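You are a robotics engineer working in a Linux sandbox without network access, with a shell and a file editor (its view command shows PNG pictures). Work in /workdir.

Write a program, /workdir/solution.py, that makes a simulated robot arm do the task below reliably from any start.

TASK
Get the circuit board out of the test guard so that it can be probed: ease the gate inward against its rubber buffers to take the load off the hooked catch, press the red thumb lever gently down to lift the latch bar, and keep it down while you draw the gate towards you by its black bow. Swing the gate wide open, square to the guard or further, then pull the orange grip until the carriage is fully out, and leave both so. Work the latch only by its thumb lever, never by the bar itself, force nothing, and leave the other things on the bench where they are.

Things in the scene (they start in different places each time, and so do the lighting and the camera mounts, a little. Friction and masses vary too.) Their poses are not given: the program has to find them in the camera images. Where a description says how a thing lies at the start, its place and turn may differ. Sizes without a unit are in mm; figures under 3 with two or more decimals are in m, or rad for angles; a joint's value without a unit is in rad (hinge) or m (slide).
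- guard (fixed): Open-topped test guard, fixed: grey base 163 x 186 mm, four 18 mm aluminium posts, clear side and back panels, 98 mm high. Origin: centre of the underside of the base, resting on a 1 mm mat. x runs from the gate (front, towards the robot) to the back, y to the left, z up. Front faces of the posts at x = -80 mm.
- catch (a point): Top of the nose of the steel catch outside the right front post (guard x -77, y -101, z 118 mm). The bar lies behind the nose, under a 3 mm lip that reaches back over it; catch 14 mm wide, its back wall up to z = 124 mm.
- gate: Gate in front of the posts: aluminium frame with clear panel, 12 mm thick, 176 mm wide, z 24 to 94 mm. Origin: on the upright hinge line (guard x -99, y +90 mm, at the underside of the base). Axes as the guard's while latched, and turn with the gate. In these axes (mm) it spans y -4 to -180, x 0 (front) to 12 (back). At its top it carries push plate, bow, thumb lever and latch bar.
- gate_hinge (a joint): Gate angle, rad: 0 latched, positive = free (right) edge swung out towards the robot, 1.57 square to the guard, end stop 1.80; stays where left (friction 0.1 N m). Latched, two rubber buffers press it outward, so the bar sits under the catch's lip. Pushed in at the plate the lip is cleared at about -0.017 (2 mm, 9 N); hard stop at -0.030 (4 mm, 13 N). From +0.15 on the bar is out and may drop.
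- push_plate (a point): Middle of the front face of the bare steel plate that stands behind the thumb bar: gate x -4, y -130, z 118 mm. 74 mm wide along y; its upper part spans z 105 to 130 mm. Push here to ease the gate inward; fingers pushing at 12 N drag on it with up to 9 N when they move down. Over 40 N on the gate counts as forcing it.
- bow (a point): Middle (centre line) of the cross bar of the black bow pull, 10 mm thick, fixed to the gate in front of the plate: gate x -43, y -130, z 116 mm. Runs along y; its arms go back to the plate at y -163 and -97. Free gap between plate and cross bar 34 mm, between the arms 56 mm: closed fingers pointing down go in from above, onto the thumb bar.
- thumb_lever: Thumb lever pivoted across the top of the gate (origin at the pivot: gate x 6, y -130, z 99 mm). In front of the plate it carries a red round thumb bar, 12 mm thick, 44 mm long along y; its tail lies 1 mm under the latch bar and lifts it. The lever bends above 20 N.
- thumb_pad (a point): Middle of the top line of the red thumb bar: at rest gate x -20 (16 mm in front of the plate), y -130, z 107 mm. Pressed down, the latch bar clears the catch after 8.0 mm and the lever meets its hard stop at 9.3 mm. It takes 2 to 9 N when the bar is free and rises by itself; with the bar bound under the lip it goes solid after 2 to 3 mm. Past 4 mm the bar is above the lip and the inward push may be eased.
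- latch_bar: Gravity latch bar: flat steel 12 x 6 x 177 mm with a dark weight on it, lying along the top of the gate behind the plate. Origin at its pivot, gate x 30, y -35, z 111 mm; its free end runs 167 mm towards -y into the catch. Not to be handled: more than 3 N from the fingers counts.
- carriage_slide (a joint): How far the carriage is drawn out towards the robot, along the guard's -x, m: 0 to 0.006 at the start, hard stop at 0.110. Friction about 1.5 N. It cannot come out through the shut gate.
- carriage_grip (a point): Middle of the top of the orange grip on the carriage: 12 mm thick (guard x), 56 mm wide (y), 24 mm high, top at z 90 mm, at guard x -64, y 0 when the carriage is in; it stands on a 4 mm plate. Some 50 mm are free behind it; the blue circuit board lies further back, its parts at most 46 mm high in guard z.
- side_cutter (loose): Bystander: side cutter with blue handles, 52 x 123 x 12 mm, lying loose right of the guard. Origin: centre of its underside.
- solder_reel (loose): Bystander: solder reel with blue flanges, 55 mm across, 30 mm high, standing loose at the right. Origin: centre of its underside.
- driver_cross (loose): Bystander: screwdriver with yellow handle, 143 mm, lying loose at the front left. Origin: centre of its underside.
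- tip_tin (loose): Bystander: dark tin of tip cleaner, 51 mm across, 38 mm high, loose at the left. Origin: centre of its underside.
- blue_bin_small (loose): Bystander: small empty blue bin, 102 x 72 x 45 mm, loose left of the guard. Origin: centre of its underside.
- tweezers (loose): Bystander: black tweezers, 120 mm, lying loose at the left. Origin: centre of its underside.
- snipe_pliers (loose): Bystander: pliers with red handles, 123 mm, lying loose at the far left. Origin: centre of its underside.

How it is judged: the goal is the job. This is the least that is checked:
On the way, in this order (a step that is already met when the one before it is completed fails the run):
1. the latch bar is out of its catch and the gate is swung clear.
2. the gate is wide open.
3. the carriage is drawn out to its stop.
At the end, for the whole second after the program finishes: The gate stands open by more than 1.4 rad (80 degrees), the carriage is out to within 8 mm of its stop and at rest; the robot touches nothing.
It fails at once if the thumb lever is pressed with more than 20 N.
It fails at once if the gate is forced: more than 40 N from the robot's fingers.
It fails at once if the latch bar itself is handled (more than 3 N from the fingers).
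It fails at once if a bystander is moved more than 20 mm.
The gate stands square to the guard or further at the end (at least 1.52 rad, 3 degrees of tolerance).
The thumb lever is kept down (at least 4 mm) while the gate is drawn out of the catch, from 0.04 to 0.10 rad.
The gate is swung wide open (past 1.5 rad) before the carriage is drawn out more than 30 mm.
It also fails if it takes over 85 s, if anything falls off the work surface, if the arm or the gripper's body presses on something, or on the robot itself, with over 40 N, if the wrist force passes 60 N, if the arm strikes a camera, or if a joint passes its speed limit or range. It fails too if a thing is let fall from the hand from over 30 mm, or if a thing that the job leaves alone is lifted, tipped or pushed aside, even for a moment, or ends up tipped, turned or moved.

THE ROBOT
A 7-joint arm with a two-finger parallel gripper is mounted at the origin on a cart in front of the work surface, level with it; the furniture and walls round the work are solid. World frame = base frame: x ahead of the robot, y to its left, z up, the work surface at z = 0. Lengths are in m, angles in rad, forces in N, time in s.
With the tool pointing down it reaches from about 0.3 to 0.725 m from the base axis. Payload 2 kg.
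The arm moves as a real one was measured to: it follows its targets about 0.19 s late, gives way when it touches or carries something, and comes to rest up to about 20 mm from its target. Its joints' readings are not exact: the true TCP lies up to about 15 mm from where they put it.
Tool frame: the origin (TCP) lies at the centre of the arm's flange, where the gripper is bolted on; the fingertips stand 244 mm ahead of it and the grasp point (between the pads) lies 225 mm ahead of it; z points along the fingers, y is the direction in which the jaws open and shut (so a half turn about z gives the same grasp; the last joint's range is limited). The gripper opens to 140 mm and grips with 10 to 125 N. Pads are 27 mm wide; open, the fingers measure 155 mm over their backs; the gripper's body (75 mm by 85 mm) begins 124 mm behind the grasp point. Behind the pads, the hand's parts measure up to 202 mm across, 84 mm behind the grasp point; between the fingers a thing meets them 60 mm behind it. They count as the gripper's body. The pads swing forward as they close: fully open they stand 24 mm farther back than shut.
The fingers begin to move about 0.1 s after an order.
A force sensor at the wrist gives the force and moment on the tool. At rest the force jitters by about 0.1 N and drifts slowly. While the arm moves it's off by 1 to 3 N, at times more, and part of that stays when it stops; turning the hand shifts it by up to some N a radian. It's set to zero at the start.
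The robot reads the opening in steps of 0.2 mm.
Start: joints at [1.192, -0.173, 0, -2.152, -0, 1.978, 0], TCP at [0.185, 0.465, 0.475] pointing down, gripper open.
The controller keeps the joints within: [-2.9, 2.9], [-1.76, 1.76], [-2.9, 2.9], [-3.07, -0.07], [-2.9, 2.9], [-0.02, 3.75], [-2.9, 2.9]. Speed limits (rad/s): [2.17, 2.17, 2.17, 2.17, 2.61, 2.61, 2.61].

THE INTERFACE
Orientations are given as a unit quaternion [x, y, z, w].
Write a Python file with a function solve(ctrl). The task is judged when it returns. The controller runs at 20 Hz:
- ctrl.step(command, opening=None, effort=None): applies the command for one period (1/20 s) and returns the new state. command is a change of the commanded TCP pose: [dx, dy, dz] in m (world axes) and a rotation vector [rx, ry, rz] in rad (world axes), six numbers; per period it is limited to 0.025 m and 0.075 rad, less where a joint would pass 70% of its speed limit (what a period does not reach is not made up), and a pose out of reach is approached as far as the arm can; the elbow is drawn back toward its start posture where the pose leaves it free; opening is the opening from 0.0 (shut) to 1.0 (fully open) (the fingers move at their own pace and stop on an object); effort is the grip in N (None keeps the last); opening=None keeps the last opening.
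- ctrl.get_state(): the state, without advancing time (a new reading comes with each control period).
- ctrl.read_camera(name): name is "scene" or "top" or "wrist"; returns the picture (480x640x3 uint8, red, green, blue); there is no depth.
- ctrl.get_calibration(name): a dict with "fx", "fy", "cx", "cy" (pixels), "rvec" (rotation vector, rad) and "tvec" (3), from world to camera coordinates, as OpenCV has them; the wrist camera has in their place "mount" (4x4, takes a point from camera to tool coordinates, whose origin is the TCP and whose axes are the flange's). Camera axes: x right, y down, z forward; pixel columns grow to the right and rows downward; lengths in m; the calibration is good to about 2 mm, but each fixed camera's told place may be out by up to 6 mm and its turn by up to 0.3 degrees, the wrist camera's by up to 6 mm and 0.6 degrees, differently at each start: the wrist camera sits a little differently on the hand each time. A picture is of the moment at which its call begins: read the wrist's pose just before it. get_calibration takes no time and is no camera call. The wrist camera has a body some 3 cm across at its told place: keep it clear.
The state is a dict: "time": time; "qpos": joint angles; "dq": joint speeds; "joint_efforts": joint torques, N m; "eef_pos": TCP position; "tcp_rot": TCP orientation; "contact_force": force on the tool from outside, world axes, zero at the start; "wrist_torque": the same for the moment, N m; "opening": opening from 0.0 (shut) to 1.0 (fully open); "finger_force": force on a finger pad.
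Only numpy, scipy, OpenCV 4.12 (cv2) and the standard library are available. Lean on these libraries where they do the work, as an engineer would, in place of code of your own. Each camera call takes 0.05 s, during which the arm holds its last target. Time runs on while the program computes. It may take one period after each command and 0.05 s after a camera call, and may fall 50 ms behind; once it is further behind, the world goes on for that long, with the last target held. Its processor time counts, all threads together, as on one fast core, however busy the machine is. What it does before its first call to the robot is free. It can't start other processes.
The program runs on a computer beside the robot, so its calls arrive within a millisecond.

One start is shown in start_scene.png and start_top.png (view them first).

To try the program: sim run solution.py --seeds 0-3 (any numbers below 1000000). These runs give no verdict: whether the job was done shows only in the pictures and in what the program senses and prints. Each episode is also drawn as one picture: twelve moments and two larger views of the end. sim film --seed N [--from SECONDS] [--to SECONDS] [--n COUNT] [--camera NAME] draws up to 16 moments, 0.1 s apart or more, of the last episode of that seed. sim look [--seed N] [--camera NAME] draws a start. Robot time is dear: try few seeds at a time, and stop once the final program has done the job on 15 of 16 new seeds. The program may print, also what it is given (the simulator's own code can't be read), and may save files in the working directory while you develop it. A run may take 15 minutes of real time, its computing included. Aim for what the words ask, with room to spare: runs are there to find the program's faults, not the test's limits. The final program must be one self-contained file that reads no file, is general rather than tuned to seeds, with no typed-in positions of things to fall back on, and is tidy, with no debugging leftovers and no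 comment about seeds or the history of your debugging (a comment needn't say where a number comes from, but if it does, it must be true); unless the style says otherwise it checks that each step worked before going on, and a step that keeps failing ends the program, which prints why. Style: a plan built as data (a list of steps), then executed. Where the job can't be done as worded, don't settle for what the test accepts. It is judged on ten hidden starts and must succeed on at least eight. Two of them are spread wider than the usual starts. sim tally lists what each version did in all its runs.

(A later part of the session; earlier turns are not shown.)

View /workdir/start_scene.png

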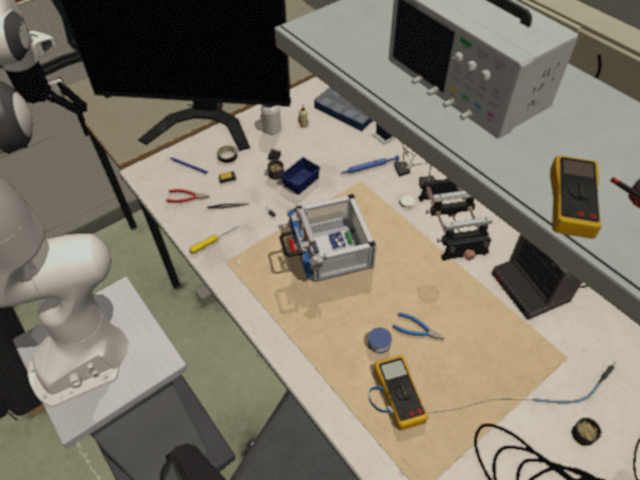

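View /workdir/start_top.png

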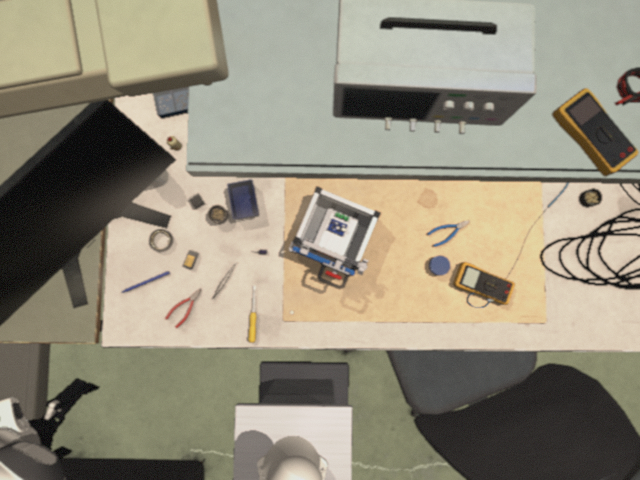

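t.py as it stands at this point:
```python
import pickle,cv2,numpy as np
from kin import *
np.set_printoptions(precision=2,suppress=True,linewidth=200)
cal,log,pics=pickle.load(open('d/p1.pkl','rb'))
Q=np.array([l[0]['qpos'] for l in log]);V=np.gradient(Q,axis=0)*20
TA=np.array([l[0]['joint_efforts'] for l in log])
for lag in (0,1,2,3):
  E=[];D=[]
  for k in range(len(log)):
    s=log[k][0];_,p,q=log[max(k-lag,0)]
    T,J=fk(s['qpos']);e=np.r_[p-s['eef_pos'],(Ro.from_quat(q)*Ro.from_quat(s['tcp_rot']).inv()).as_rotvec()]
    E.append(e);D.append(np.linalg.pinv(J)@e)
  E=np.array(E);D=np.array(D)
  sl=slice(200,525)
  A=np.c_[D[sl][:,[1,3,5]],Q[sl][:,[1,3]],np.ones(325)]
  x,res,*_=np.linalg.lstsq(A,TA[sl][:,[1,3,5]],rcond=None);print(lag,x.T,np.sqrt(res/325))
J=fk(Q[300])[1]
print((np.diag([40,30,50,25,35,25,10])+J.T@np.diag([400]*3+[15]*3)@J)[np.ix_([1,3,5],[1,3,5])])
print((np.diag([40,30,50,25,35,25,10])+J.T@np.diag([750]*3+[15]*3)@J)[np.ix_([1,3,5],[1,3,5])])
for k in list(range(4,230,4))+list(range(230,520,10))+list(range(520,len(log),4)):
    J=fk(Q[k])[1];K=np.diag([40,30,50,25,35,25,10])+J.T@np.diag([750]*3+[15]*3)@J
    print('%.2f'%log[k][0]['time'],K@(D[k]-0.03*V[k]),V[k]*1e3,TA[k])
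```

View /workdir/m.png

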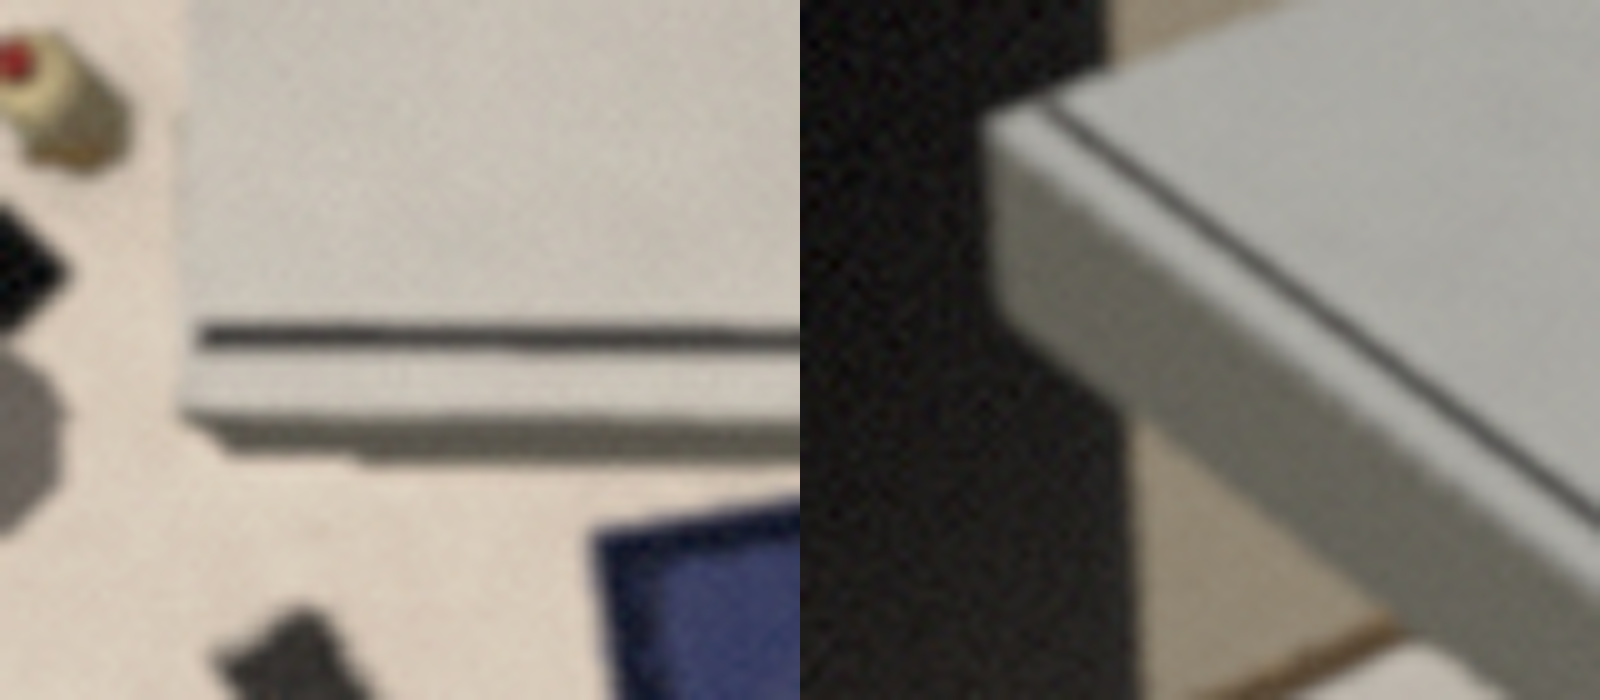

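```bash
cd /workdir; cat > t.py <<'E'
import pickle,glob,cv2,numpy as np
np.set_printoptions(precision=3,suppress=True)
o=pickle.load(open(glob.glob('d/p0_*')[0],'rb'))
def cam(c):
    R=cv2.Rodrigues(c['rvec'])[0];K=np.array([[c['fx'],0,c['cx']],[0,c['fy'],c['cy']],[0,0,1]]);return K,R,c['tvec']
P={}
for n in('scene','top'):
    K,R,t=cam(o[n][0]);P[n]=K@np.c_[R,t]
def bp(n,u,z):
    K,R,t=cam(o[n][0]);C=-R.T@t;d=R.T@np.linalg.solve(K,[*u,1]);return C+d*(z-C[2])/d[2]
def tri(a,b):
    X=cv2.triangulatePoints(P['scene'],P['top'],np.array(a,float),np.array(b,float));return (X[:3]/X[3]).T
a=tri((277.7,22),(187.5,171));print(a,tri((279.5,41),(192.5,175.3)),bp('top',(500,174),a[0,2]))
print(bp('top',(384,240),.107))
E
python3 t.py
```

```text
[[0.686 0.178 0.502]] [[0.689 0.183 0.45 ]] [ 0.684 -0.393  0.502]
[ 0.591 -0.223  0.107]
```

```bash
cd /workdir; cat > head.py <<'E'
"""Open the thumb-latched gate of the test guard and draw the carriage out.

The top camera finds the gate roughly.  The wrist camera, calibrated on the
fingertips it can see, then measures it to about a millimetre.  The latch is worked
with the shut fingers inside the bow, under force control.  PLAN lists the steps.
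"""
from collections import deque, namedtuple

import cv2
import numpy as np
from scipy.ndimage import map_coordinates
from scipy.optimize import least_squares
from scipy.spatial.transform import Rotation

MM = 1e-3
DT = 0.05
UP = np.array([0.0, 0.0, 1.0])


class StepFailed(Exception):
    """A step did not have the effect it should have had."""


def require(condition, complaint):
    if not condition:
        raise StepFailed(complaint)


def unit(v):
    return v / np.linalg.norm(v, axis=-1, keepdims=True)


class Frame:
    """An upright frame in the world.  Places in it are in mm, as in the task text."""

    def __init__(self, origin, yaw):
        self.origin, self.yaw = np.asarray(origin, float), yaw
        self.axes = Rotation.from_euler("z", yaw).as_matrix()
        self.x, self.y = self.axes[:, 0], self.axes[:, 1]

    @classmethod
    def through(cls, place, point, yaw):
        """The frame that has the world `point` at `place`."""
        return cls(point - cls(np.zeros(3), yaw).world(place), yaw)

    def world(self, place):
        return self.origin + MM * np.asarray(place, float) @ self.axes.T

    def place(self, point):
        return (point - self.origin) @ self.axes / MM

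    def swung(self, angle):
        """The gate's frame after it has been opened by `angle`."""
        return Frame(self.origin, self.yaw - angle)


# ----------------------------------------------------------------------- vision

class View:
    """A pinhole camera at `centre`; `rot` takes camera axes to outer axes."""

    def __init__(self, calibration, rot, centre):
        self.focal = np.array([calibration["fx"], calibration["fy"]])
        self.middle = np.array([calibration["cx"], calibration["cy"]])
        self.rot, self.centre = rot, centre

    def project(self, points):
        seen = (points - self.centre) @ self.rot
        return self.middle + self.focal * seen[..., :2] / seen[..., 2:]

    def at_height(self, pixel, z):
        ray = self.rot @ np.append((pixel - self.middle) / self.focal, 1.0)
        return self.centre + ray * (z - self.centre[2]) / ray[2]


DARK, RED, BLUE = range(3)


def colour_maps(image):
    """How dark, red (or orange) and blue each pixel is; shadows change these little."""
    r, g, b = cv2.split(cv2.GaussianBlur(image.astype(np.float32), (0, 0), 0.7))
    third = (r + g + b) / 3 + 10
    return np.stack([-np.log(np.maximum(np.maximum(r, g), b) + 20),
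                     np.maximum(r - np.maximum(g, b), 0) / third,
                     np.maximum(b - r, 0) / third])


def sample(maps, colour, pixels):
    """Map `colour` at `pixels`; `colour` is broadcast over them."""
    u, v = pixels[..., 0], pixels[..., 1]
    return map_coordinates(maps, [np.broadcast_to(colour, u.shape), v, u],
                           order=1, mode="nearest")


def edge(colour, start, end, outward, count):
    """Outline points along a straight edge, as rows of (place, along, outward, colour)."""
    along = unit(np.subtract(end, start))
    return np.array([[*p, *along, *outward, colour]
                     for p in np.linspace(start, end, count)])


def rod(colour, start, end, radius, eye, count):
    """The two outline edges of a round rod as seen from `eye`."""
    side = unit(np.cross(np.subtract(end, start), np.subtract(start, eye)))
    return np.vstack([edge(colour, start + radius * out, end + radius * out, out, count)
                      for out in (side, -side)])


def fit_outline(image, outline, project, guess, search):
    """Fit the parameters of `project(places, parameters)` so that `outline` lies on the
    picture's edges, at most `search` pixels from where `guess` puts it.

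    Returns the parameters and the share of the outline that was found.
    """
    maps = colour_maps(image)
    places, along, outward, colour = np.split(outline, [3, 6, 9], axis=1)
    pixels = project(places, guess)
    normal = unit(project(places + along, guess) - pixels) @ [[0, 1], [-1, 0]]
    normal *= np.sign(np.sum(normal * (project(places + outward, guess) - pixels), 1))[:, None]

    def contrast(at, gap):
        step = gap * normal[:, None]
        return sample(maps, colour, at - step) - sample(maps, colour, at + step)

    steps = np.arange(-search, search + 1, 2.0)
    shifts = np.stack(np.meshgrid(steps, steps), -1).reshape(-1, 2)
    score = np.minimum(contrast(pixels[:, None] + shifts, 3), 0.8).sum(0)
    pixels = pixels + shifts[score.argmax()]
    for reach in (6, 3, 2):
        offsets = np.arange(-reach, reach + 0.01, 0.1)
        strength = contrast(pixels[:, None] + offsets[:, None] * normal[:, None], 0.75)
        found = pixels + offsets[strength.argmax(1), None] * normal
        sharp = strength.max(1) > 0.08
        fit = least_squares(
            lambda p: np.sum((project(places, p) - found) * normal, 1) * sharp,
            guess, loss="soft_l1", f_scale=0.5, x_scale="jac")
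        guess = fit.x
        pixels = project(places, guess)
    return guess, np.mean(sharp & (np.abs(fit.fun) < 1.5))


THUMB = (-20, -130, 101)        # axis of the thumb bar, in the gate's frame
GRIP = (-64, 0, 84)             # axis of the grip's rounded top, in the guard's frame


def spot_gate(image, view):
    """Rough frame of the gate: a red bar inside a black bow, in front of a blue rail."""
    maps = colour_maps(image)
    bow = np.vstack([np.linspace((-43, -152, 116), (-43, -108, 116), 7),
                     np.linspace((-33, -163, 116), (-12, -163, 116), 4),
                     np.linspace((-33, -97, 116), (-12, -97, 116), 4)])
    rail = np.linspace((5, -15, 94), (5, -100, 94), 15)
    before = np.linspace((-58, -155, 116), (-58, -105, 116), 7)
    count, _, stats, centres = cv2.connectedComponentsWithStats(np.uint8(maps[RED] > 0.6))
    best_score, best = 0.0, None
    for blob in range(1, count):
        if not 15 < stats[blob, cv2.CC_STAT_AREA] < 250:
            continue
        thumb = view.at_height(centres[blob], THUMB[2] * MM)
        for yaw in np.radians(np.arange(-70, 71, 1.5)):
            gate = Frame.through(THUMB, thumb, yaw)
            black, blue, around = (sample(maps, colour, view.project(gate.world(part))).mean()
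                                   for colour, part in ((DARK, bow), (BLUE, rail), (DARK, before)))
            score = max(black - around, 0) * blue
            if score > best_score:
                best_score, best = score, gate
    require(best_score > 0.08, "the top camera shows no red bar in a black bow")
    return best


def calibrate_mount(silhouette, calibration):
    """The wrist camera's view in the tool frame, corrected on the open fingertips."""
    mount = np.asarray(calibration["mount"])
    z = (FINGERTIP - OPEN_SETBACK) / MM
    outline = np.vstack([part for s in (1, -1) for part in (
        edge(DARK, (-11, 70 * s, z), (11, 70 * s, z), (0, -s, 0), 10),
        edge(DARK, (-13.5, 71.5 * s, z), (-13.5, 75 * s, z), (-1, 0, 0), 8))])

    def view(p):
        roll = Rotation.from_euler("z", p[3]).as_matrix()
        return View(calibration, roll @ mount[:3, :3], mount[:3, 3] + p[:3])

    fix, share = fit_outline(silhouette, outline, lambda places, p: view(p).project(places * MM),
                             np.zeros(4), search=30)
    require(share > 0.8, "the wrist camera does not show the fingertips clearly")
    return view(fix)


def measure_gate(image, view, gate, search):
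    """Refine the frame `gate` on the outlines of the bow and the thumb bar."""
    eye = gate.place(view.centre)
    outline = np.vstack([
        rod(DARK, (-43, -149, 116), (-43, -111, 116), 5, eye, 16),
        rod(DARK, (-32, -163, 116), (-14, -163, 116), 5, eye, 10),
        rod(DARK, (-32, -97, 116), (-14, -97, 116), 5, eye, 10),
        rod(RED, (-20, -148, 101), (-20, -112, 101), 6, eye, 12)])
    pose, share = fit_outline(
        image, outline,
        lambda places, p: view.project(Frame.through(THUMB, p[:3], p[3]).world(places)),
        np.append(gate.world(THUMB), gate.yaw), search)
    require(share > 0.7, f"only {share:.0%} of the bow's outline is in the wrist picture")
    return Frame.through(THUMB, pose[:3], pose[3])


def measure_slide(image, view, guard, expected):
    """How far (mm) the orange grip stands out from its innermost place."""
    x, _, z = GRIP
    outline = np.vstack([
        rod(RED, (x, -22, z), (x, 22, z), 6, guard.place(view.centre) + (expected, 0, 0), 16),
        edge(RED, (x - 3, -28, 88), (x + 3, -28, 88), (0, -1, 0), 6)])
    (slide, _), share = fit_outline(
        image, outline, lambda places, p: view.project(guard.world(places - (*p, 0))),
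        np.array([expected, 0.0]), search=30)
    require(share > 0.6, "the orange grip is not where it should be in the wrist picture")
    return slide


# -------------------------------------------------------------------------- arm

FINGERTIP = 0.244               # shut fingertips ahead of the TCP
OPEN_SETBACK = 0.024
E
cat > t.py <<'E'
from head import *
import head,pickle,glob,time
np.set_printoptions(precision=2,suppress=True)
o=pickle.load(open(glob.glob('d/p0_*')[0],'rb'))
c=o['top'][0];R=cv2.Rodrigues(c['rvec'])[0];v=View(c,R.T,-R.T@c['tvec'])
for i in list(range(1,7))+list(range(9,21)):
    im=cv2.imread(f'pics/look_{i}.png')[...,::-1];t=time.time()
    g=spot_gate(im,v);print(i,g.world(THUMB)*1e3,np.degrees(g.yaw).round(1),v.project(g.world(THUMB)),round(time.time()-t,2))
g0=spot_gate(o['top'][1],v)
cal,log,pics=pickle.load(open('d/p2.pkl','rb'))
m=calibrate_mount(np.max([p[1] for p in pics[:10]],0),cal['wrist']);print((m.centre-cal['wrist']['mount'][:3,3])*1e3,Rotation.from_matrix(m.rot@cal['wrist']['mount'][:3,:3].T).as_rotvec()*57)
print(m.project(np.array([[-.0135,.007,.244],[-.0135,-.007,.244]])))
f=head.fit_outline
def ff(*a,**k):
    r=f(*a,**k);print('   share',r[1]);return r
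head.fit_outline=ff
for s,im in pics[8:]+pickle.load(open('d/p1.pkl','rb'))[2]:
    R=Rotation.from_quat(s['tcp_rot']).as_matrix();w=View(cal['wrist'],R@m.rot,s['eef_pos']+R@m.centre)
    t=time.time()
    try:
        g=measure_gate(im,w,g0,60);g=measure_gate(im,w,g,4);print(g.world(THUMB)*1e3,np.degrees(g.yaw),time.time()-t)
    except StepFailed as e: print(e)
E
python3 t.py
```

```text
1 [ 515.21 -283.04  101.  ] -11.5 [406.98 269.39] 0.25
2 [571.06 -98.36 101.  ] -10.0 [335.79 247.68] 0.19
3 [ 581.03 -200.87  101.  ] -10.0 [375.18 243.96] 0.17
4 [ 505.26 -182.69  101.  ] 14.0 [368.29 273.13] 0.14
5 [513.25 -56.49 101.  ] -26.5 [319.59 269.91] 0.16
6 [ 440.54 -108.94  101.  ] -11.5 [339.79 298.21] 0.16
9 [ 524.72 -220.14  101.  ] 9.5 [382.7  265.65] 0.09
10 [ 505.65 -156.26  101.  ] -32.5 [358.09 272.96] 0.16
11 [ 446.82 -118.33  101.  ] -17.5 [343.43 295.77] 0.16
12 [ 544.96 -204.1   101.  ] 6.5 [376.48 257.83] 0.14
13 [ 522.14 -154.9   101.  ] -7.0 [357.55 266.58] 0.16
14 [ 454.27 -264.77  101.  ] -7.0 [400.13 293.02] 0.14
15 [ 482.01 -221.32  101.  ] 11.0 [383.25 282.19] 0.16
16 [ 594.21 -228.69  101.  ] -4.0 [385.84 238.94] 0.12
17 [ 476.1  -251.95  101.  ] -14.5 [395.1  284.51] 0.16
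18 [ 479.12 -237.99  101.  ] -19.0 [389.7  283.33] 0.1
19 [ 468.26 -225.69  101.  ] -32.5 [384.97 287.53] 0.12
20 [ 524.51 -188.31  101.  ] -4.0 [370.43 265.7 ] 0.1
[-4.89  1.07  3.58] [-0.   -0.    0.26]
[[331.29 272.16]
 [359.96 271.99]]
   share 0.9895833333333334
   share 0.9895833333333334
[ 514.26 -294.56  108.54] -12.628463044566 0.18493270874023438
   share 0.9583333333333334
   share 0.9479166666666666
[ 514.15 -294.7   108.59] -12.745022800018253 0.13064289093017578
   share 0.9895833333333334
   share 1.0
[ 514.42 -294.21  109.02] -12.619966991896082 0.12966656684875488
   share 0.96875
   share 0.9270833333333334
[ 514.32 -294.39  109.16] -12.413855832389581 0.1282026767730713
   share 0.9375
   share 0.8958333333333334
[ 514.36 -294.44  109.02] -12.617916179447155 0.12958002090454102
   share 0.9479166666666666
   share 0.9583333333333334
[ 514.35 -294.39  109.26] -12.554372234683225 0.1261892318725586
   share 0.9895833333333334
   share 0.9895833333333334
[ 514.39 -294.48  109.  ] -12.676824447000108 0.12842392921447754
   share 0.9895833333333334
   share 0.90625
[ 514.3  -294.43  109.21] -12.673812214786386 0.130415678024292
   share 0.9375
   share 0.9583333333333334
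[ 514.32 -295.58  107.82] -12.788897189357758 0.12267518043518066
   share 1.0
   share 1.0
[ 514.16 -295.06  108.29] -12.880686366848147 0.11992764472961426
   share 0.9583333333333334
   share 0.9583333333333334
[ 514.25 -294.91  108.17] -12.672782645886254 0.12482833862304688
   share 0.8854166666666666
   share 0.8958333333333334
[ 514.34 -294.52  108.32] -12.836855100217278 0.12317252159118652
   share 0.34375
only 34% of the bow's outline is in the wrist picture
   share 0.9583333333333334
   share 0.9583333333333334
[ 513.58 -295.66  108.25] -12.713126869434006 0.13043427467346191
```

```bash
cd /workdir; cat > arm.py <<'E'
FULL_OPENING = 140.0            # mm
LAG = 4                         # periods by which the arm follows its targets

# Link lengths and twists (modified Denavit-Hartenberg), and the arm's stiffness and
# joint friction as estimated from its tracking errors and torques.
LINKS = [(0, 0.333, 0), (0, 0, -90), (0, 0.316, 90), (0.0825, 0, 90),
         (-0.0825, 0.384, -90), (0, 0, 90), (0.088, 0.107, 90)]
JOINT_STIFFNESS = np.diag([40.0, 30, 50, 25, 35, 25, 10])
TOOL_STIFFNESS = np.diag([400.0, 400, 400, 15, 15, 15])
JOINT_FRICTION = np.array([0.3, 1.1, 0.5, 1.0, 0.8, 0.6, 0.5])


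def jacobian(qpos, point):
    """Velocity of `point` on the hand, and the hand's spin, per unit joint speed."""
    origin, rot, columns = np.zeros(3), np.eye(3), []
    for (a, d, twist), angle in zip(LINKS, qpos):
        origin = origin + a * rot[:, 0]
        rot = rot @ Rotation.from_euler("XZ", [np.radians(twist), angle]).as_matrix()
        origin = origin + d * rot[:, 2]
        columns.append(np.append(np.cross(rot[:, 2], point - origin), rot[:, 2]))
    return np.transpose(columns)


def pointing_down(yaw):
    return Rotation.from_euler("xz", [np.pi, yaw])


def smooth(u):
    u = np.clip(u, 0, 1)
    return u * u * (3 - 2 * u)


class Arm:
    """Servo of the fingertip pose, with force control along chosen directions."""

    def __init__(self, ctrl):
        self.ctrl = ctrl
        self.opening, self.effort = FULL_OPENING, 20.0
        self.force_zero = np.zeros(3)
        self.trim = np.zeros(6)
        self.sense(ctrl.get_state())
        self.goals = deque([(self.tip, self.rot)] * LAG, LAG)

    def sense(self, state):
        self.state = state
        self.rot = Rotation.from_quat(state["tcp_rot"])
        self.tip = state["eef_pos"] + self.rot.apply([0, 0, FINGERTIP])
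        self.push = self.force_zero - state["contact_force"]    # what the fingers exert
        self.gap = state["opening"] * FULL_OPENING

    def tick(self, tip=None, rot=None, loads=()):
        """One period towards the goal `tip`, `rot` (None keeps the last).

        `loads` holds (direction, rate) pairs: along these directions the place is left
        free and the push is changed by `rate` N/s instead.
        """
        last_tip, last_rot = self.goals[-1]
        tip = last_tip if tip is None else tip
        rot = last_rot if rot is None else rot
        due_tip, due_rot = self.goals[0]
        advance = np.append(tip - last_tip, (rot * last_rot.inv()).as_rotvec())
        error = np.append(due_tip - self.tip, (due_rot * self.rot.inv()).as_rotvec())
        self.goals.append((tip, rot))
        load = np.zeros(3)
        for direction, rate in loads:
            load += direction * rate * DT
            for twist in (advance, error):
                twist[:3] -= direction * (direction @ twist[:3])
            self.goals = deque([(p + direction * (direction @ (self.tip - p)), r)
                                for p, r in self.goals], LAG)

        at_tip = jacobian(self.state["qpos"], self.tip)
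        at_tcp = jacobian(self.state["qpos"], self.state["eef_pos"])
        give = at_tip @ np.linalg.inv(JOINT_STIFFNESS + at_tcp.T @ TOOL_STIFFNESS @ at_tcp)
        wanted = np.linalg.pinv(at_tip) @ (advance / DT + 6 * error)
        trim = 0.3 * error + 0.8 * give @ (JOINT_FRICTION * np.tanh(wanted / 0.01))
        retrim = 0.5 * (trim - self.trim)
        self.trim += retrim
        command = advance + 3 * DT * error + retrim + give @ at_tip[:3].T @ load
        command[:3] -= np.cross(command[3:], self.tip - self.state["eef_pos"])
        self.sense(self.ctrl.step(command, self.opening / FULL_OPENING, self.effort))

    def towards(self, direction, force, limit):
        """The load that brings the push along `direction` to `force`, at up to `limit` N/s."""
        return direction, np.clip(2.5 * (force - self.push @ direction), -limit, limit)

    def glide(self, tip, rot, seconds):
        """Move in a straight line, yielding after every period."""
        start_tip, start_rot = self.goals[-1]
        turn = (rot * start_rot.inv()).as_rotvec()
        periods = round(seconds / DT)
        for k in range(1, periods + LAG + 1):
            u = smooth(k / periods)
            self.tick(start_tip + u * (tip - start_tip), Rotation.from_rotvec(u * turn) * start_rot)
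            yield k

    def move(self, tip, rot, seconds, max_force=10.0):
        """Move in a straight line; give up on meeting more than `max_force`."""
        before = self.push
        for _ in self.glide(tip, rot, seconds):
            met = np.linalg.norm(self.push - before)
            require(met < max_force, f"the hand ran into something ({met:.0f} N)")

    def settle(self, tolerance=1.0, seconds=2.0):
        """Wait until the fingertips are within `tolerance` mm of their goal."""
        for _ in range(round(seconds / DT)):
            self.tick()
            if np.linalg.norm(self.goals[-1][0] - self.tip) < tolerance * MM:
                break

    def wait(self, seconds):
        for _ in range(round(seconds / DT)):
            self.tick()

    def zero_force(self):
        readings = []
        for _ in range(4):
            self.tick()
            readings.append(self.state["contact_force"])
        self.force_zero = np.mean(readings, axis=0)
        self.sense(self.state)

    def set_jaws(self, opening):
        """Open or shut the jaws (mm) and wait until they have stopped."""
        self.opening = opening
        self.wait(0.25)
        for _ in range(round(3 / DT)):
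            before = self.gap
            self.tick()
            if abs(self.gap - before) < 0.1:
                break

E
cat > exp.py <<'E'
def look(ctrl,arm,mount):
    s=ctrl.get_state();im=ctrl.read_camera('wrist');R=Rotation.from_quat(s['tcp_rot']).as_matrix()
    return im,View(ctrl.get_calibration('wrist'),R@mount.rot,s['eef_pos']+R@mount.centre)
def solve(ctrl):
    np.set_printoptions(precision=1,suppress=True,linewidth=200)
    arm=Arm(ctrl)
    c=ctrl.get_calibration('top');R=Rotation.from_rotvec(c['rvec']).as_matrix()
    g=spot_gate(ctrl.read_camera('top'),View(c,R.T,-R.T@c['tvec']))
    fr=[]
    for k in arm.glide(g.world((-55,-130,175)),pointing_down(g.yaw),3.5):
        if k%12==0: fr.append(ctrl.read_camera('wrist'))
    arm.wait(.3)
    mount=calibrate_mount(np.max(fr,0),ctrl.get_calibration('wrist'))
    g=measure_gate(*look(ctrl,arm,mount),g,60);print(g.world(THUMB)*1e3,g.yaw)
    arm.move(g.world((-21,-130,148)),pointing_down(g.yaw),1.5);arm.settle()
    g=measure_gate(*look(ctrl,arm,mount),g,6);print(g.world(THUMB)*1e3,g.yaw)
    arm.set_jaws(0);arm.zero_force()
    n=[0]
    def pr(tag,every=3):
        n[0]+=1
        if n[0]%every==0: print(tag,'%.2f'%arm.state['time'],g.place(arm.tip),arm.push@g.axes,(arm.rot*pointing_down(g.yaw).inv()).as_rotvec()@g.axes*1e3)
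    for k in arm.glide(g.world((-21,-130,111)),pointing_down(g.yaw),2.5):
        pr('in')
        if np.linalg.norm(arm.push)>6: return
    look(ctrl,arm,mount)
    for k in range(70): arm.tick(loads=[arm.towards(g.x,12.5,6)]);pr('push')
    look(ctrl,arm,mount)
    for k in range(120):
        arm.tick(loads=[arm.towards(g.x,12.5,6),arm.towards(-UP,17,4)]);pr('press')
        if g.place(arm.tip)[2]<99.5: break
    look(ctrl,arm,mount)
    for k in range(80): arm.tick(loads=[arm.towards(g.x,0,6),arm.towards(-UP,12,6)]);pr('ease')
    look(ctrl,arm,mount)
    p=arm.goals[-1][0]
    for k in range(80):
        arm.tick(p-g.x*k*.0004,loads=[arm.towards(-UP,12,6)]);pr('draw')
        if -arm.push@g.x>12: break
    look(ctrl,arm,mount)
    for k in range(50): arm.tick(loads=[arm.towards(-UP,0,6)]);pr('rel')
    look(ctrl,arm,mount)
E
cat > wrap.py <<'E'

_solve=solve
def solve(ctrl):
    import pickle,os,glob
    log=[];pics=[]
    class P:
        def step(s,c,o=None,e=None):
            st=ctrl.step(c,o,e);log.append((st,np.array(c)));return st
        def get_state(s): return ctrl.get_state()
        def get_calibration(s,n): return ctrl.get_calibration(n)
        def read_camera(s,n):
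            st=ctrl.get_state();im=ctrl.read_camera(n);pics.append((n,st,im));return im
    try: _solve(P())
    finally:
        key='%.2f'%ctrl.get_calibration('top')['fx']
        pickle.dump(({n:ctrl.get_calibration(n) for n in('top','wrist')},log,pics),open(f'/workdir/d/run_{key}.pkl','wb'));print('log',key)
E
cat > show.py <<'E'
import pickle,sys,cv2,numpy as np
cal,log,pics=pickle.load(open(f'd/run_{sys.argv[1]}.pkl','rb'))
I=[cv2.putText(cv2.resize((255*(p[2][170:410,180:500,::-1]/255.)**.6).astype('u1'),None,fx=1.5,fy=1.5),'%.1f'%p[1]['time'],(5,20),0,.7,(0,0,255),2) for p in pics[int(sys.argv[2]):]]
while len(I)%4: I.append(I[0]*0)
cv2.imwrite('m.png',np.vstack([np.hstack(I[k:k+4]) for k in range(0,len(I),4)]))
E
cat head.py arm.py exp.py wrap.py > dev.py; sim run dev.py --seeds 0
```

```text
seed 0: ran (31.59 s, 0.09 s of it while the program computed)
  peaks (forces smoothed over 0.04 s; joint_speed as a share of its limit): {'wrist_N': 21.68, 'joint_speed': 0.33}
  printed:
    [ 514.4 -294.8  108.4] -0.22165951489019306
    [ 514.6 -294.1  107.8] -0.21943849700134543
    in 7.44 [ -20.5 -130.2  148.8] [-0.1  0.1  0.3] [ 0.1 -0.1 -1.8]
    in 7.59 [ -20.1 -130.   148.7] [-0.4  0.   0.2] [ 1.3 -1.5 -1.8]
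    in 7.74 [ -19.5 -130.9  148.8] [-0.3 -0.1  0.1] [ 1.6 -3.9 -3. ]
    in 7.89 [ -19.8 -131.9  148.4] [-0.6  0.1 -0.3] [-1.1 -3.5 -1. ]
    in 8.04 [ -20.2 -130.8  145.8] [-0.2 -0.  -0.2] [-0.7 -2.5 -0. ]
    in 8.19 [ -20.5 -129.6  141.5] [-0.2 -0.  -0.4] [ 0.5 -1.1 -0.7]
    in 8.34 [ -20.7 -129.9  137. ] [ 0.1  0.6 -0.8] [ 1.2 -0.  -1.4]
    in 8.49 [ -21.  -130.8  133.6] [-0.3  0.4 -0.2] [ 1.5  0.1 -3.2]
    in 8.64 [ -21.1 -130.9  131.1] [-0.   0.7 -0.1] [ 0.8 -0.2 -2.2]
    in 8.79 [ -21.  -130.   128.4] [-0.5  0.2 -0.2] [-0.2 -0.5  0.8]
    in 8.94 [ -20.8 -129.3  124.9] [ 0.1  0.4 -0.2] [ 0.4 -0.7  1.9]
    in 9.09 [ -21.  -130.   120.9] [ 0.3  0.7 -0.3] [ 0.7 -0.2  0.5]
    in 9.24 [ -21.2 -130.9  117.5] [ 0.   0.5 -0.1] [ 0.9  0.3 -1. ]
    in 9.39 [ -21.1 -130.3  115.2] [-0.   0.2 -0.2] [ 0.9  0.2 -1.8]
    in 9.54 [ -21.  -129.4  113.9] [-0.4  0.3  0.3] [-0.4  0.   1. ]
    in 9.69 [ -20.8 -129.1  112.9] [-0.3  0.4 -0.1] [ 0.3 -0.7  1.3]
    in 9.84 [ -21.1 -130.1  111.5] [-0.4  0.6 -0.5] [ 1.  -0.1 -0.6]
    in 9.99 [ -21.6 -130.8  110.6] [-0.   0.7 -0.2] [ 0.6  1.6 -0.9]
    push 10.19 [ -21.2 -130.2  110.6] [-0.2  0.1 -0.4] [-1.2  1.7  2.1]
    push 10.34 [ -19.1 -129.7  111. ] [-0.4  0.5 -0.2] [-1.9 -3.7  2.6]
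    push 10.49 [ -18.9 -129.6  111.1] [0.  0.5 0.1] [-1.3 -4.3  2.3]
    push 10.64 [ -17.5 -130.   112.1] [ 3.   0.1 -2.6] [-1.6 -6.8 -0.9]
    push 10.79 [ -17.4 -130.   112.1] [ 3.9  0.2 -2.1] [-1.3 -7.  -1.4]
    push 10.94 [ -17.3 -130.   112.1] [ 4.7  0.2 -2.2] [-0.7 -7.  -1.5]
    push 11.09 [ -17.3 -130.   112.2] [ 5.7 -0.2 -2.3] [-0.9 -5.2 -0.5]
    push 11.24 [ -17.1 -130.1  112.2] [ 6.8  0.1 -2.2] [-1.6 -3.1  1.2]
    push 11.39 [ -16.6 -130.1  112.3] [ 7.9 -0.  -2.8] [-0.9 -2.6  1.2]
    push 11.54 [ -16.2 -130.1  112.3] [ 8.6 -0.1 -2.8] [-0.6 -2.9  1.2]
    push 11.69 [ -15.8 -130.1  112.3] [ 9.6  0.  -3.4] [-0.6 -3.3 -1. ]
    push 11.84 [ -15.3 -130.1  112.3] [10.3  0.1 -3.4] [-0.4 -3.5 -1.1]
    push 11.99 [ -14.8 -130.1  112.3] [10.9 -0.2 -3.8] [ 0.1 -3.2 -1. ]
    push 12.14 [ -14.4 -130.1  112.3] [11.6 -0.3 -4. ] [-0.8 -2.5  0.5]
    push 12.29 [ -14.2 -130.2  112.3] [12.5 -0.4 -4.6] [-1.4 -2.4  1.4]
    push 12.44 [ -14.1 -130.1  112.3] [12.7 -0.6 -4.9] [-1.  -2.5  1.3]
    push 12.59 [ -14.1 -130.1  112.3] [12.8 -0.5 -5.1] [-0.6 -2.   0.9]
    push 12.74 [ -14.  -130.1  112.3] [12.7 -0.4 -5.7] [-0.5 -1.8 -0.4]
    push 12.89 [ -14.  -130.1  112.3] [12.9 -0.4 -5.9] [-0.3 -1.9 -0.5]
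    push 13.04 [ -14.  -130.1  112.3] [12.9 -0.5 -6.4] [-0.  -1.9 -0.5]
    push 13.19 [ -14.  -130.1  112.2] [12.7 -0.6 -6.6] [-0.1 -1.9 -0.4]
    push 13.34 [ -14.1 -130.1  112.2] [12.9 -0.4 -7. ] [-0.8 -1.7  0.5]
    push 13.49 [ -14.1 -130.1  112.2] [13.1 -0.4 -7.3] [-0.6 -1.7  0.5]
    press 13.69 [ -14.1 -130.1  112.2] [12.4 -0.5 -7.6] [-0.3 -1.7  0.3]
    press 13.84 [ -14.2 -130.1  112.2] [11.8  0.1 -7. ] [0.2 0.1 0.4]
    press 13.99 [ -14.2 -130.1  112.2] [12.1 -0.  -7.6] [0.5 1.1 0.3]
    press 14.14 [ -14.2 -130.1  112.2] [12.1 -0.1 -7.4] [0.5 1.1 0.4]
    press 14.29 [ -14.2 -130.1  112.2] [12.2 -0.2 -7.5] [0.6 1.  0.3]
    press 14.44 [ -14.2 -130.1  112.2] [12.1 -0.  -7.9] [ 0.6  1.1 -0. ]
    press 14.59 [ -14.2 -130.1  112.2] [12.1  0.  -8.2] [0.4 1.2 0.2]
    press 14.74 [ -14.2 -130.1  112.1] [11.9  0.3 -8.4] [0.6 1.2 0.2]
    press 14.89 [ -14.2 -130.   112.1] [11.9  0.3 -9.1] [0.7 1.2 0.1]
    press 15.04 [ -14.3 -130.1  112.1] [12.   0.4 -9.2] [0.5 1.3 0.3]
    press 15.19 [ -14.3 -130.   112.1] [12.   0.3 -9.8] [0.3 1.4 0.4]
    press 15.34 [ -14.3 -130.   112.1] [ 12.2   0.6 -10.4] [0.4 1.4 0.4]
    press 15.49 [ -14.3 -130.   112. ] [ 12.4   0.5 -11.1] [0.6 1.3 0.4]
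    press 15.64 [ -14.3 -130.   112. ] [ 12.5   0.5 -12.1] [0.6 1.3 0.3]
    press 15.79 [ -14.3 -130.   112. ] [ 12.5   0.3 -12.7] [ 0.6  1.3 -0.1]
    press 15.94 [ -14.3 -130.   111.9] [ 12.8   0.2 -13.5] [ 0.6  1.2 -0.1]
    press 16.09 [ -14.3 -130.   111.9] [ 12.8   0.4 -14.4] [ 0.6  1.2 -0.1]
    press 16.24 [ -14.3 -130.   111.9] [ 12.9   0.3 -15. ] [0.6 1.2 0. ]
    press 16.39 [ -14.3 -130.   111.4] [ 11.8   0.8 -12.9] [0.3 0.9 0.2]
    press 16.54 [ -14.3 -130.   108.6] [ 11.    0.5 -11.8] [-0.  -0.   0.3]
    press 16.69 [ -14.5 -129.9  105.3] [ 11.1   0.7 -11.1] [0.6 2.7 0.3]
    press 16.84 [ -14.3 -129.9  103.3] [ 12.    0.4 -12.3] [0.8 3.2 0.4]
    press 16.99 [ -13.9 -130.   103.2] [ 12.8   0.6 -14. ] [0.6 2.  0.5]
    press 17.14 [ -13.8 -130.   103.2] [ 13.    0.2 -15. ] [0.5 1.7 0.6]
    press 17.29 [ -13.9 -130.   102.7] [ 11.5   1.  -12.4] [ 0.3  1.3 -0.1]
    press 17.44 [ -13.9 -129.9  100.5] [ 12.    1.1 -13.8] [-0.4 -1.1 -0.3]
    press 17.59 [ -13.9 -129.9  100.4] [ 12.7   1.  -14.5] [-0.3 -1.2 -0.4]
    press 17.74 [ -13.9 -129.9  100.4] [ 13.    1.2 -15.2] [-0.2 -1.2 -0.4]
    press 17.89 [ -13.9 -129.9  100.3] [ 13.    1.  -15.8] [-0.2 -1.1 -0.4]
    press 18.04 [ -13.9 -129.9  100.3] [ 12.9   1.1 -16.3] [-0.2 -1.1 -0.4]
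    press 18.19 [ -14.  -129.9  100.3] [ 13.    1.1 -16.8] [-0.1 -1.1 -0.4]
    press 18.34 [ -13.9 -129.9  100.3] [ 12.9   1.1 -16.8] [-0.1 -1.1 -0.4]
    press 18.49 [ -14.  -129.9  100.3] [ 12.9   0.9 -17.1] [-0.1 -1.  -0.4]
    press 18.64 [ -14.  -129.9  100.3] [ 13.1   1.1 -17.3] [-0.1 -1.  -0.4]
    press 18.79 [ -14.  -129.9  100.3] [ 12.8   0.9 -17.1] [-0.1 -1.1 -0.4]
    press 18.94 [ -14.  -129.9  100.3] [ 12.7   1.  -17.3] [-0.1 -1.  -0.5]
    press 19.09 [ -14.  -129.9  100.3] [ 12.7   1.  -17. ] [-0.1 -1.  -0.4]
    press 19.24 [ -14.  -129.9  100.3] [ 12.6   0.8 -17.1] [-0.1 -0.9 -0.4]
    press 19.39 [ -14.  -129.9  100.3] [ 12.4   0.7 -17.1] [-0.1 -0.9 -0.4]
    press 19.54 [ -14.  -129.9  100.3] [ 12.4   1.  -17.1] [-0.1 -0.9 -0.4]
    ease 19.74 [ -14.  -129.9  100.3] [ 12.3   1.  -16.9] [-0.1 -0.8 -0.4]
    ease 19.89 [ -14.1 -129.9  100.3] [ 11.4   0.8 -16.2] [-0.1 -0.7 -0.5]
    ease 20.04 [ -14.2 -129.9  100.3] [ 11.    0.6 -16.1] [ 0.1 -0.1 -0.5]
    ease 20.19 [ -14.3 -129.9  100.3] [ 10.5   0.4 -16.1] [ 0.2  0.1 -0.6]
    ease 20.34 [ -14.4 -130.   100.3] [ 10.4   0.3 -16.4] [ 0.2  0.3 -0.6]
    ease 20.49 [ -14.5 -130.   100.2] [ 10.3   0.1 -16.5] [ 0.3  0.6 -0.7]
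    ease 20.64 [ -14.7 -130.   100.3] [  9.4   0.1 -15.6] [ 0.4  1.1 -0.8]
    ease 20.79 [ -14.9 -130.   100.3] [  9.   -0.2 -14.7] [ 0.5  1.5 -0.8]
    ease 20.94 [ -15.1 -130.   100.3] [  8.5  -0.2 -13.7] [ 0.6  2.  -0.9]
    ease 21.09 [ -15.4 -130.   100.3] [  7.6  -0.4 -13.1] [ 0.9  2.5 -1. ]
    ease 21.24 [ -16.1 -130.   100.3] [  6.8  -0.4 -12.6] [ 0.9  3.1 -1.1]
    ease 21.39 [ -16.7 -130.   100.3] [  5.8  -0.3 -12.3] [ 1.   3.6 -1.3]
    ease 21.54 [ -17.3 -130.   100.3] [  4.8  -0.4 -11.6] [ 1.2  4.  -1.6]
    ease 21.69 [ -18.  -129.9  100.2] [  3.7  -0.4 -11.5] [ 1.4  4.5 -1.8]
    ease 21.84 [ -18.7 -130.   100.1] [  2.4  -0.5 -11.7] [ 1.1  5.3 -1.5]
    ease 21.99 [ -19.4 -129.9  100. ] [  1.4  -0.3 -11.3] [ 1.3  5.9 -1.8]
    ease 22.14 [ -20.1 -129.9   99.9] [  0.5  -0.2 -11.5] [ 1.7  6.3 -2.1]
    ease 22.29 [ -20.6 -129.8   99.9] [ -0.    0.1 -11.3] [ 1.9  6.8 -2.3]
    ease 22.44 [ -20.7 -129.8   99.9] [ -0.3  -0.2 -11.3] [ 1.7  5.9 -2.4]
    ease 22.59 [ -20.7 -129.8   99.8] [ -0.3  -0.1 -11.9] [ 1.1  3.7 -2.4]
    ease 22.74 [ -20.7 -129.8   99.8] [ -0.3   0.1 -11.9] [ 0.3  1.8 -2.1]
    ease 22.89 [ -20.7 -129.8   99.7] [ -0.3  -0.2 -12.1] [ 0.1  1.1 -2. ]
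    ease 23.04 [ -20.7 -129.8   99.7] [ -0.3  -0.2 -12.1] [ 0.2  1.1 -2. ]
    ease 23.19 [ -20.7 -129.8   99.7] [ -0.2  -0.  -12.2] [ 0.2  1.1 -2. ]
    ease 23.34 [ -20.6 -129.8   99.7] [ -0.1  -0.1 -12. ] [ 0.2  1.  -2. ]
    ease 23.49 [ -20.6 -129.8   99.7] [ -0.1  -0.4 -12.2] [ 0.2  1.  -2. ]
    ease 23.64 [ -20.6 -129.8   99.7] [  0.1  -0.1 -12.2] [ 0.1  1.  -1.9]
    draw 23.84 [ -20.6 -129.8   99.7] [  0.2  -0.3 -12.3] [ 0.2  1.  -1.9]
    draw 23.99 [ -20.7 -129.8   99.7] [ -0.3  -0.4 -11.6] [-0.2 -0.4 -2. ]
    draw 24.14 [ -21.  -129.7   99.7] [ -1.1  -0.3 -11.3] [-0.8 -3.  -2.1]
    draw 24.29 [ -22.1 -129.6   99.7] [ -2.   -0.1 -11.1] [-0.6 -2.5 -2.5]
    draw 24.44 [ -23.3 -129.5   99.6] [ -1.8  -0.2 -11.9] [-0.2 -1.6 -2.5]
    draw 24.59 [ -25.  -129.4   99.6] [ -1.9  -1.  -12.2] [ 0.2 -0.5 -1.7]
    draw 24.74 [ -26.3 -129.3   99.6] [ -1.4  -1.  -11.9] [-0.1 -1.7 -0.7]
    draw 24.89 [ -27.4 -129.1   99.5] [ -1.6  -1.3 -11.7] [-0.4 -3.  -0.6]
    draw 25.04 [ -29.1 -128.9   99.5] [ -2.   -1.2 -11.6] [ 0.1 -1.9 -0.4]
    draw 25.19 [ -30.5 -128.7   99.5] [ -2.1  -1.8 -11.6] [ 0.5 -0.9  0.1]
    draw 25.34 [ -31.8 -128.6   99.5] [ -1.8  -2.2 -11.8] [ 0.8 -0.1  0. ]
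    draw 25.49 [ -33.1 -128.5   99.5] [ -2.4  -2.8 -12.2] [ 1.1  0.4 -0.1]
    draw 25.64 [ -33.7 -128.3   99.4] [ -2.3  -3.  -12.2] [ 0.6 -1.6  0.6]
    draw 25.79 [ -34.9 -128.1   99.4] [ -2.5  -3.2 -12.3] [ 0.7 -1.5  0.7]
    draw 25.94 [ -36.4 -127.9   99.4] [ -2.8  -3.6 -11.9] [ 1.1 -0.6  0.8]
    draw 26.09 [ -37.8 -127.8   99.4] [ -2.9  -3.9 -12.1] [1.5 0.3 1.1]
    draw 26.24 [ -38.8 -127.6   99.4] [ -2.7  -4.6 -11.9] [ 1.5 -0.   1. ]
    draw 26.39 [ -39.4 -127.5   99.3] [ -3.2  -5.  -12. ] [ 1.1 -1.7  1. ]
    draw 26.54 [ -40.8 -127.3   99.3] [ -3.2  -5.7 -11.9] [ 1.5 -1.   1.8]
    draw 26.69 [ -42.2 -127.1   99.3] [ -3.3  -6.3 -11.8] [ 1.9 -0.1  2.2]
    draw 26.84 [ -43.5 -126.8   99.3] [ -3.5  -6.8 -11.9] [2.2 0.3 1.8]
    draw 26.99 [ -43.9 -126.8   99.2] [ -3.8  -7.6 -11.8] [ 1.7 -1.9  1.7]
    draw 27.14 [ -45.  -126.6   99.2] [ -4.4  -8.3 -11.7] [ 1.9 -1.7  2. ]
    draw 27.29 [ -46.5 -126.4   99.2] [ -4.9  -9.4 -11.6] [ 2.3 -0.8  2.9]
    draw 27.44 [ -47.9 -126.1   99.2] [ -4.9 -10.2 -12.1] [2.7 0.  2.6]
    draw 27.59 [ -48.6 -126.    99.1] [ -5.2 -11.2 -12.2] [ 2.5 -1.1  2.4]
    rel 27.79 [ -49.7 -126.    99.1] [ -5.3 -11.8 -12. ] [ 2.3 -2.3  2.3]
    rel 27.94 [ -50.5 -126.4   99.1] [ -4.4 -11.2 -11.7] [ 2.5 -2.   2. ]
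    rel 28.09 [ -50.9 -127.8   99.1] [ -4.3 -11.9 -11.7] [ 2.5 -2.  -0. ]
    rel 28.24 [ -51.3 -129.3   99.2] [ -3.6 -10.8 -10.5] [ 2.4 -2.1 -2.7]
    rel 28.39 [ -51.8 -130.8   99.3] [ -3.6 -10.1 -10. ] [ 2.4 -2.2 -5.6]
    rel 28.54 [ -52.  -131.6   99.3] [-3.6 -9.1 -9. ] [ 2.1 -2.2 -6.6]
    rel 28.69 [ -52.3 -132.4   99.4] [-3.2 -8.6 -8.2] [-0.9 -1.4 -4.1]
    rel 28.84 [ -52.5 -133.1   99.5] [-2.7 -8.  -7.3] [-2.6 -1.  -3.2]
    rel 28.99 [ -52.7 -133.9   99.6] [-2.6 -6.7 -6.7] [-2.6 -1.1 -4.6]
    rel 29.14 [ -53.  -134.6   99.6] [-2.4 -5.5 -5.8] [-2.6 -1.1 -5.3]
    rel 29.29 [ -53.  -134.8   99.7] [-2.2 -4.5 -4.7] [-2.6 -1.2 -5.5]
    rel 29.44 [ -53.  -134.7   99.8] [-1.8 -3.7 -3.7] [-2.6 -1.3 -5.4]
    rel 29.59 [ -53.  -134.6   99.8] [-1.5 -2.8 -3.1] [-2.6 -1.3 -5.2]
    rel 29.74 [ -52.9 -134.5   99.9] [-1.7 -2.1 -2.3] [-2.6 -1.4 -5. ]
    rel 29.89 [ -52.9 -134.4  100.5] [-1.2 -1.5 -2.1] [-2.9 -1.6 -4.6]
    rel 30.04 [ -52.9 -134.3  101.7] [-1.  -0.5 -2.3] [-3.9 -2.  -3.2]
    rel 30.19 [ -52.9 -134.2  102.7] [-0.9 -0.  -2.4] [-4.6 -2.5 -2.3]
    log 502.44
seed 0 drawn, picture: /workdir/pics/film_4_0.png
1 run
```

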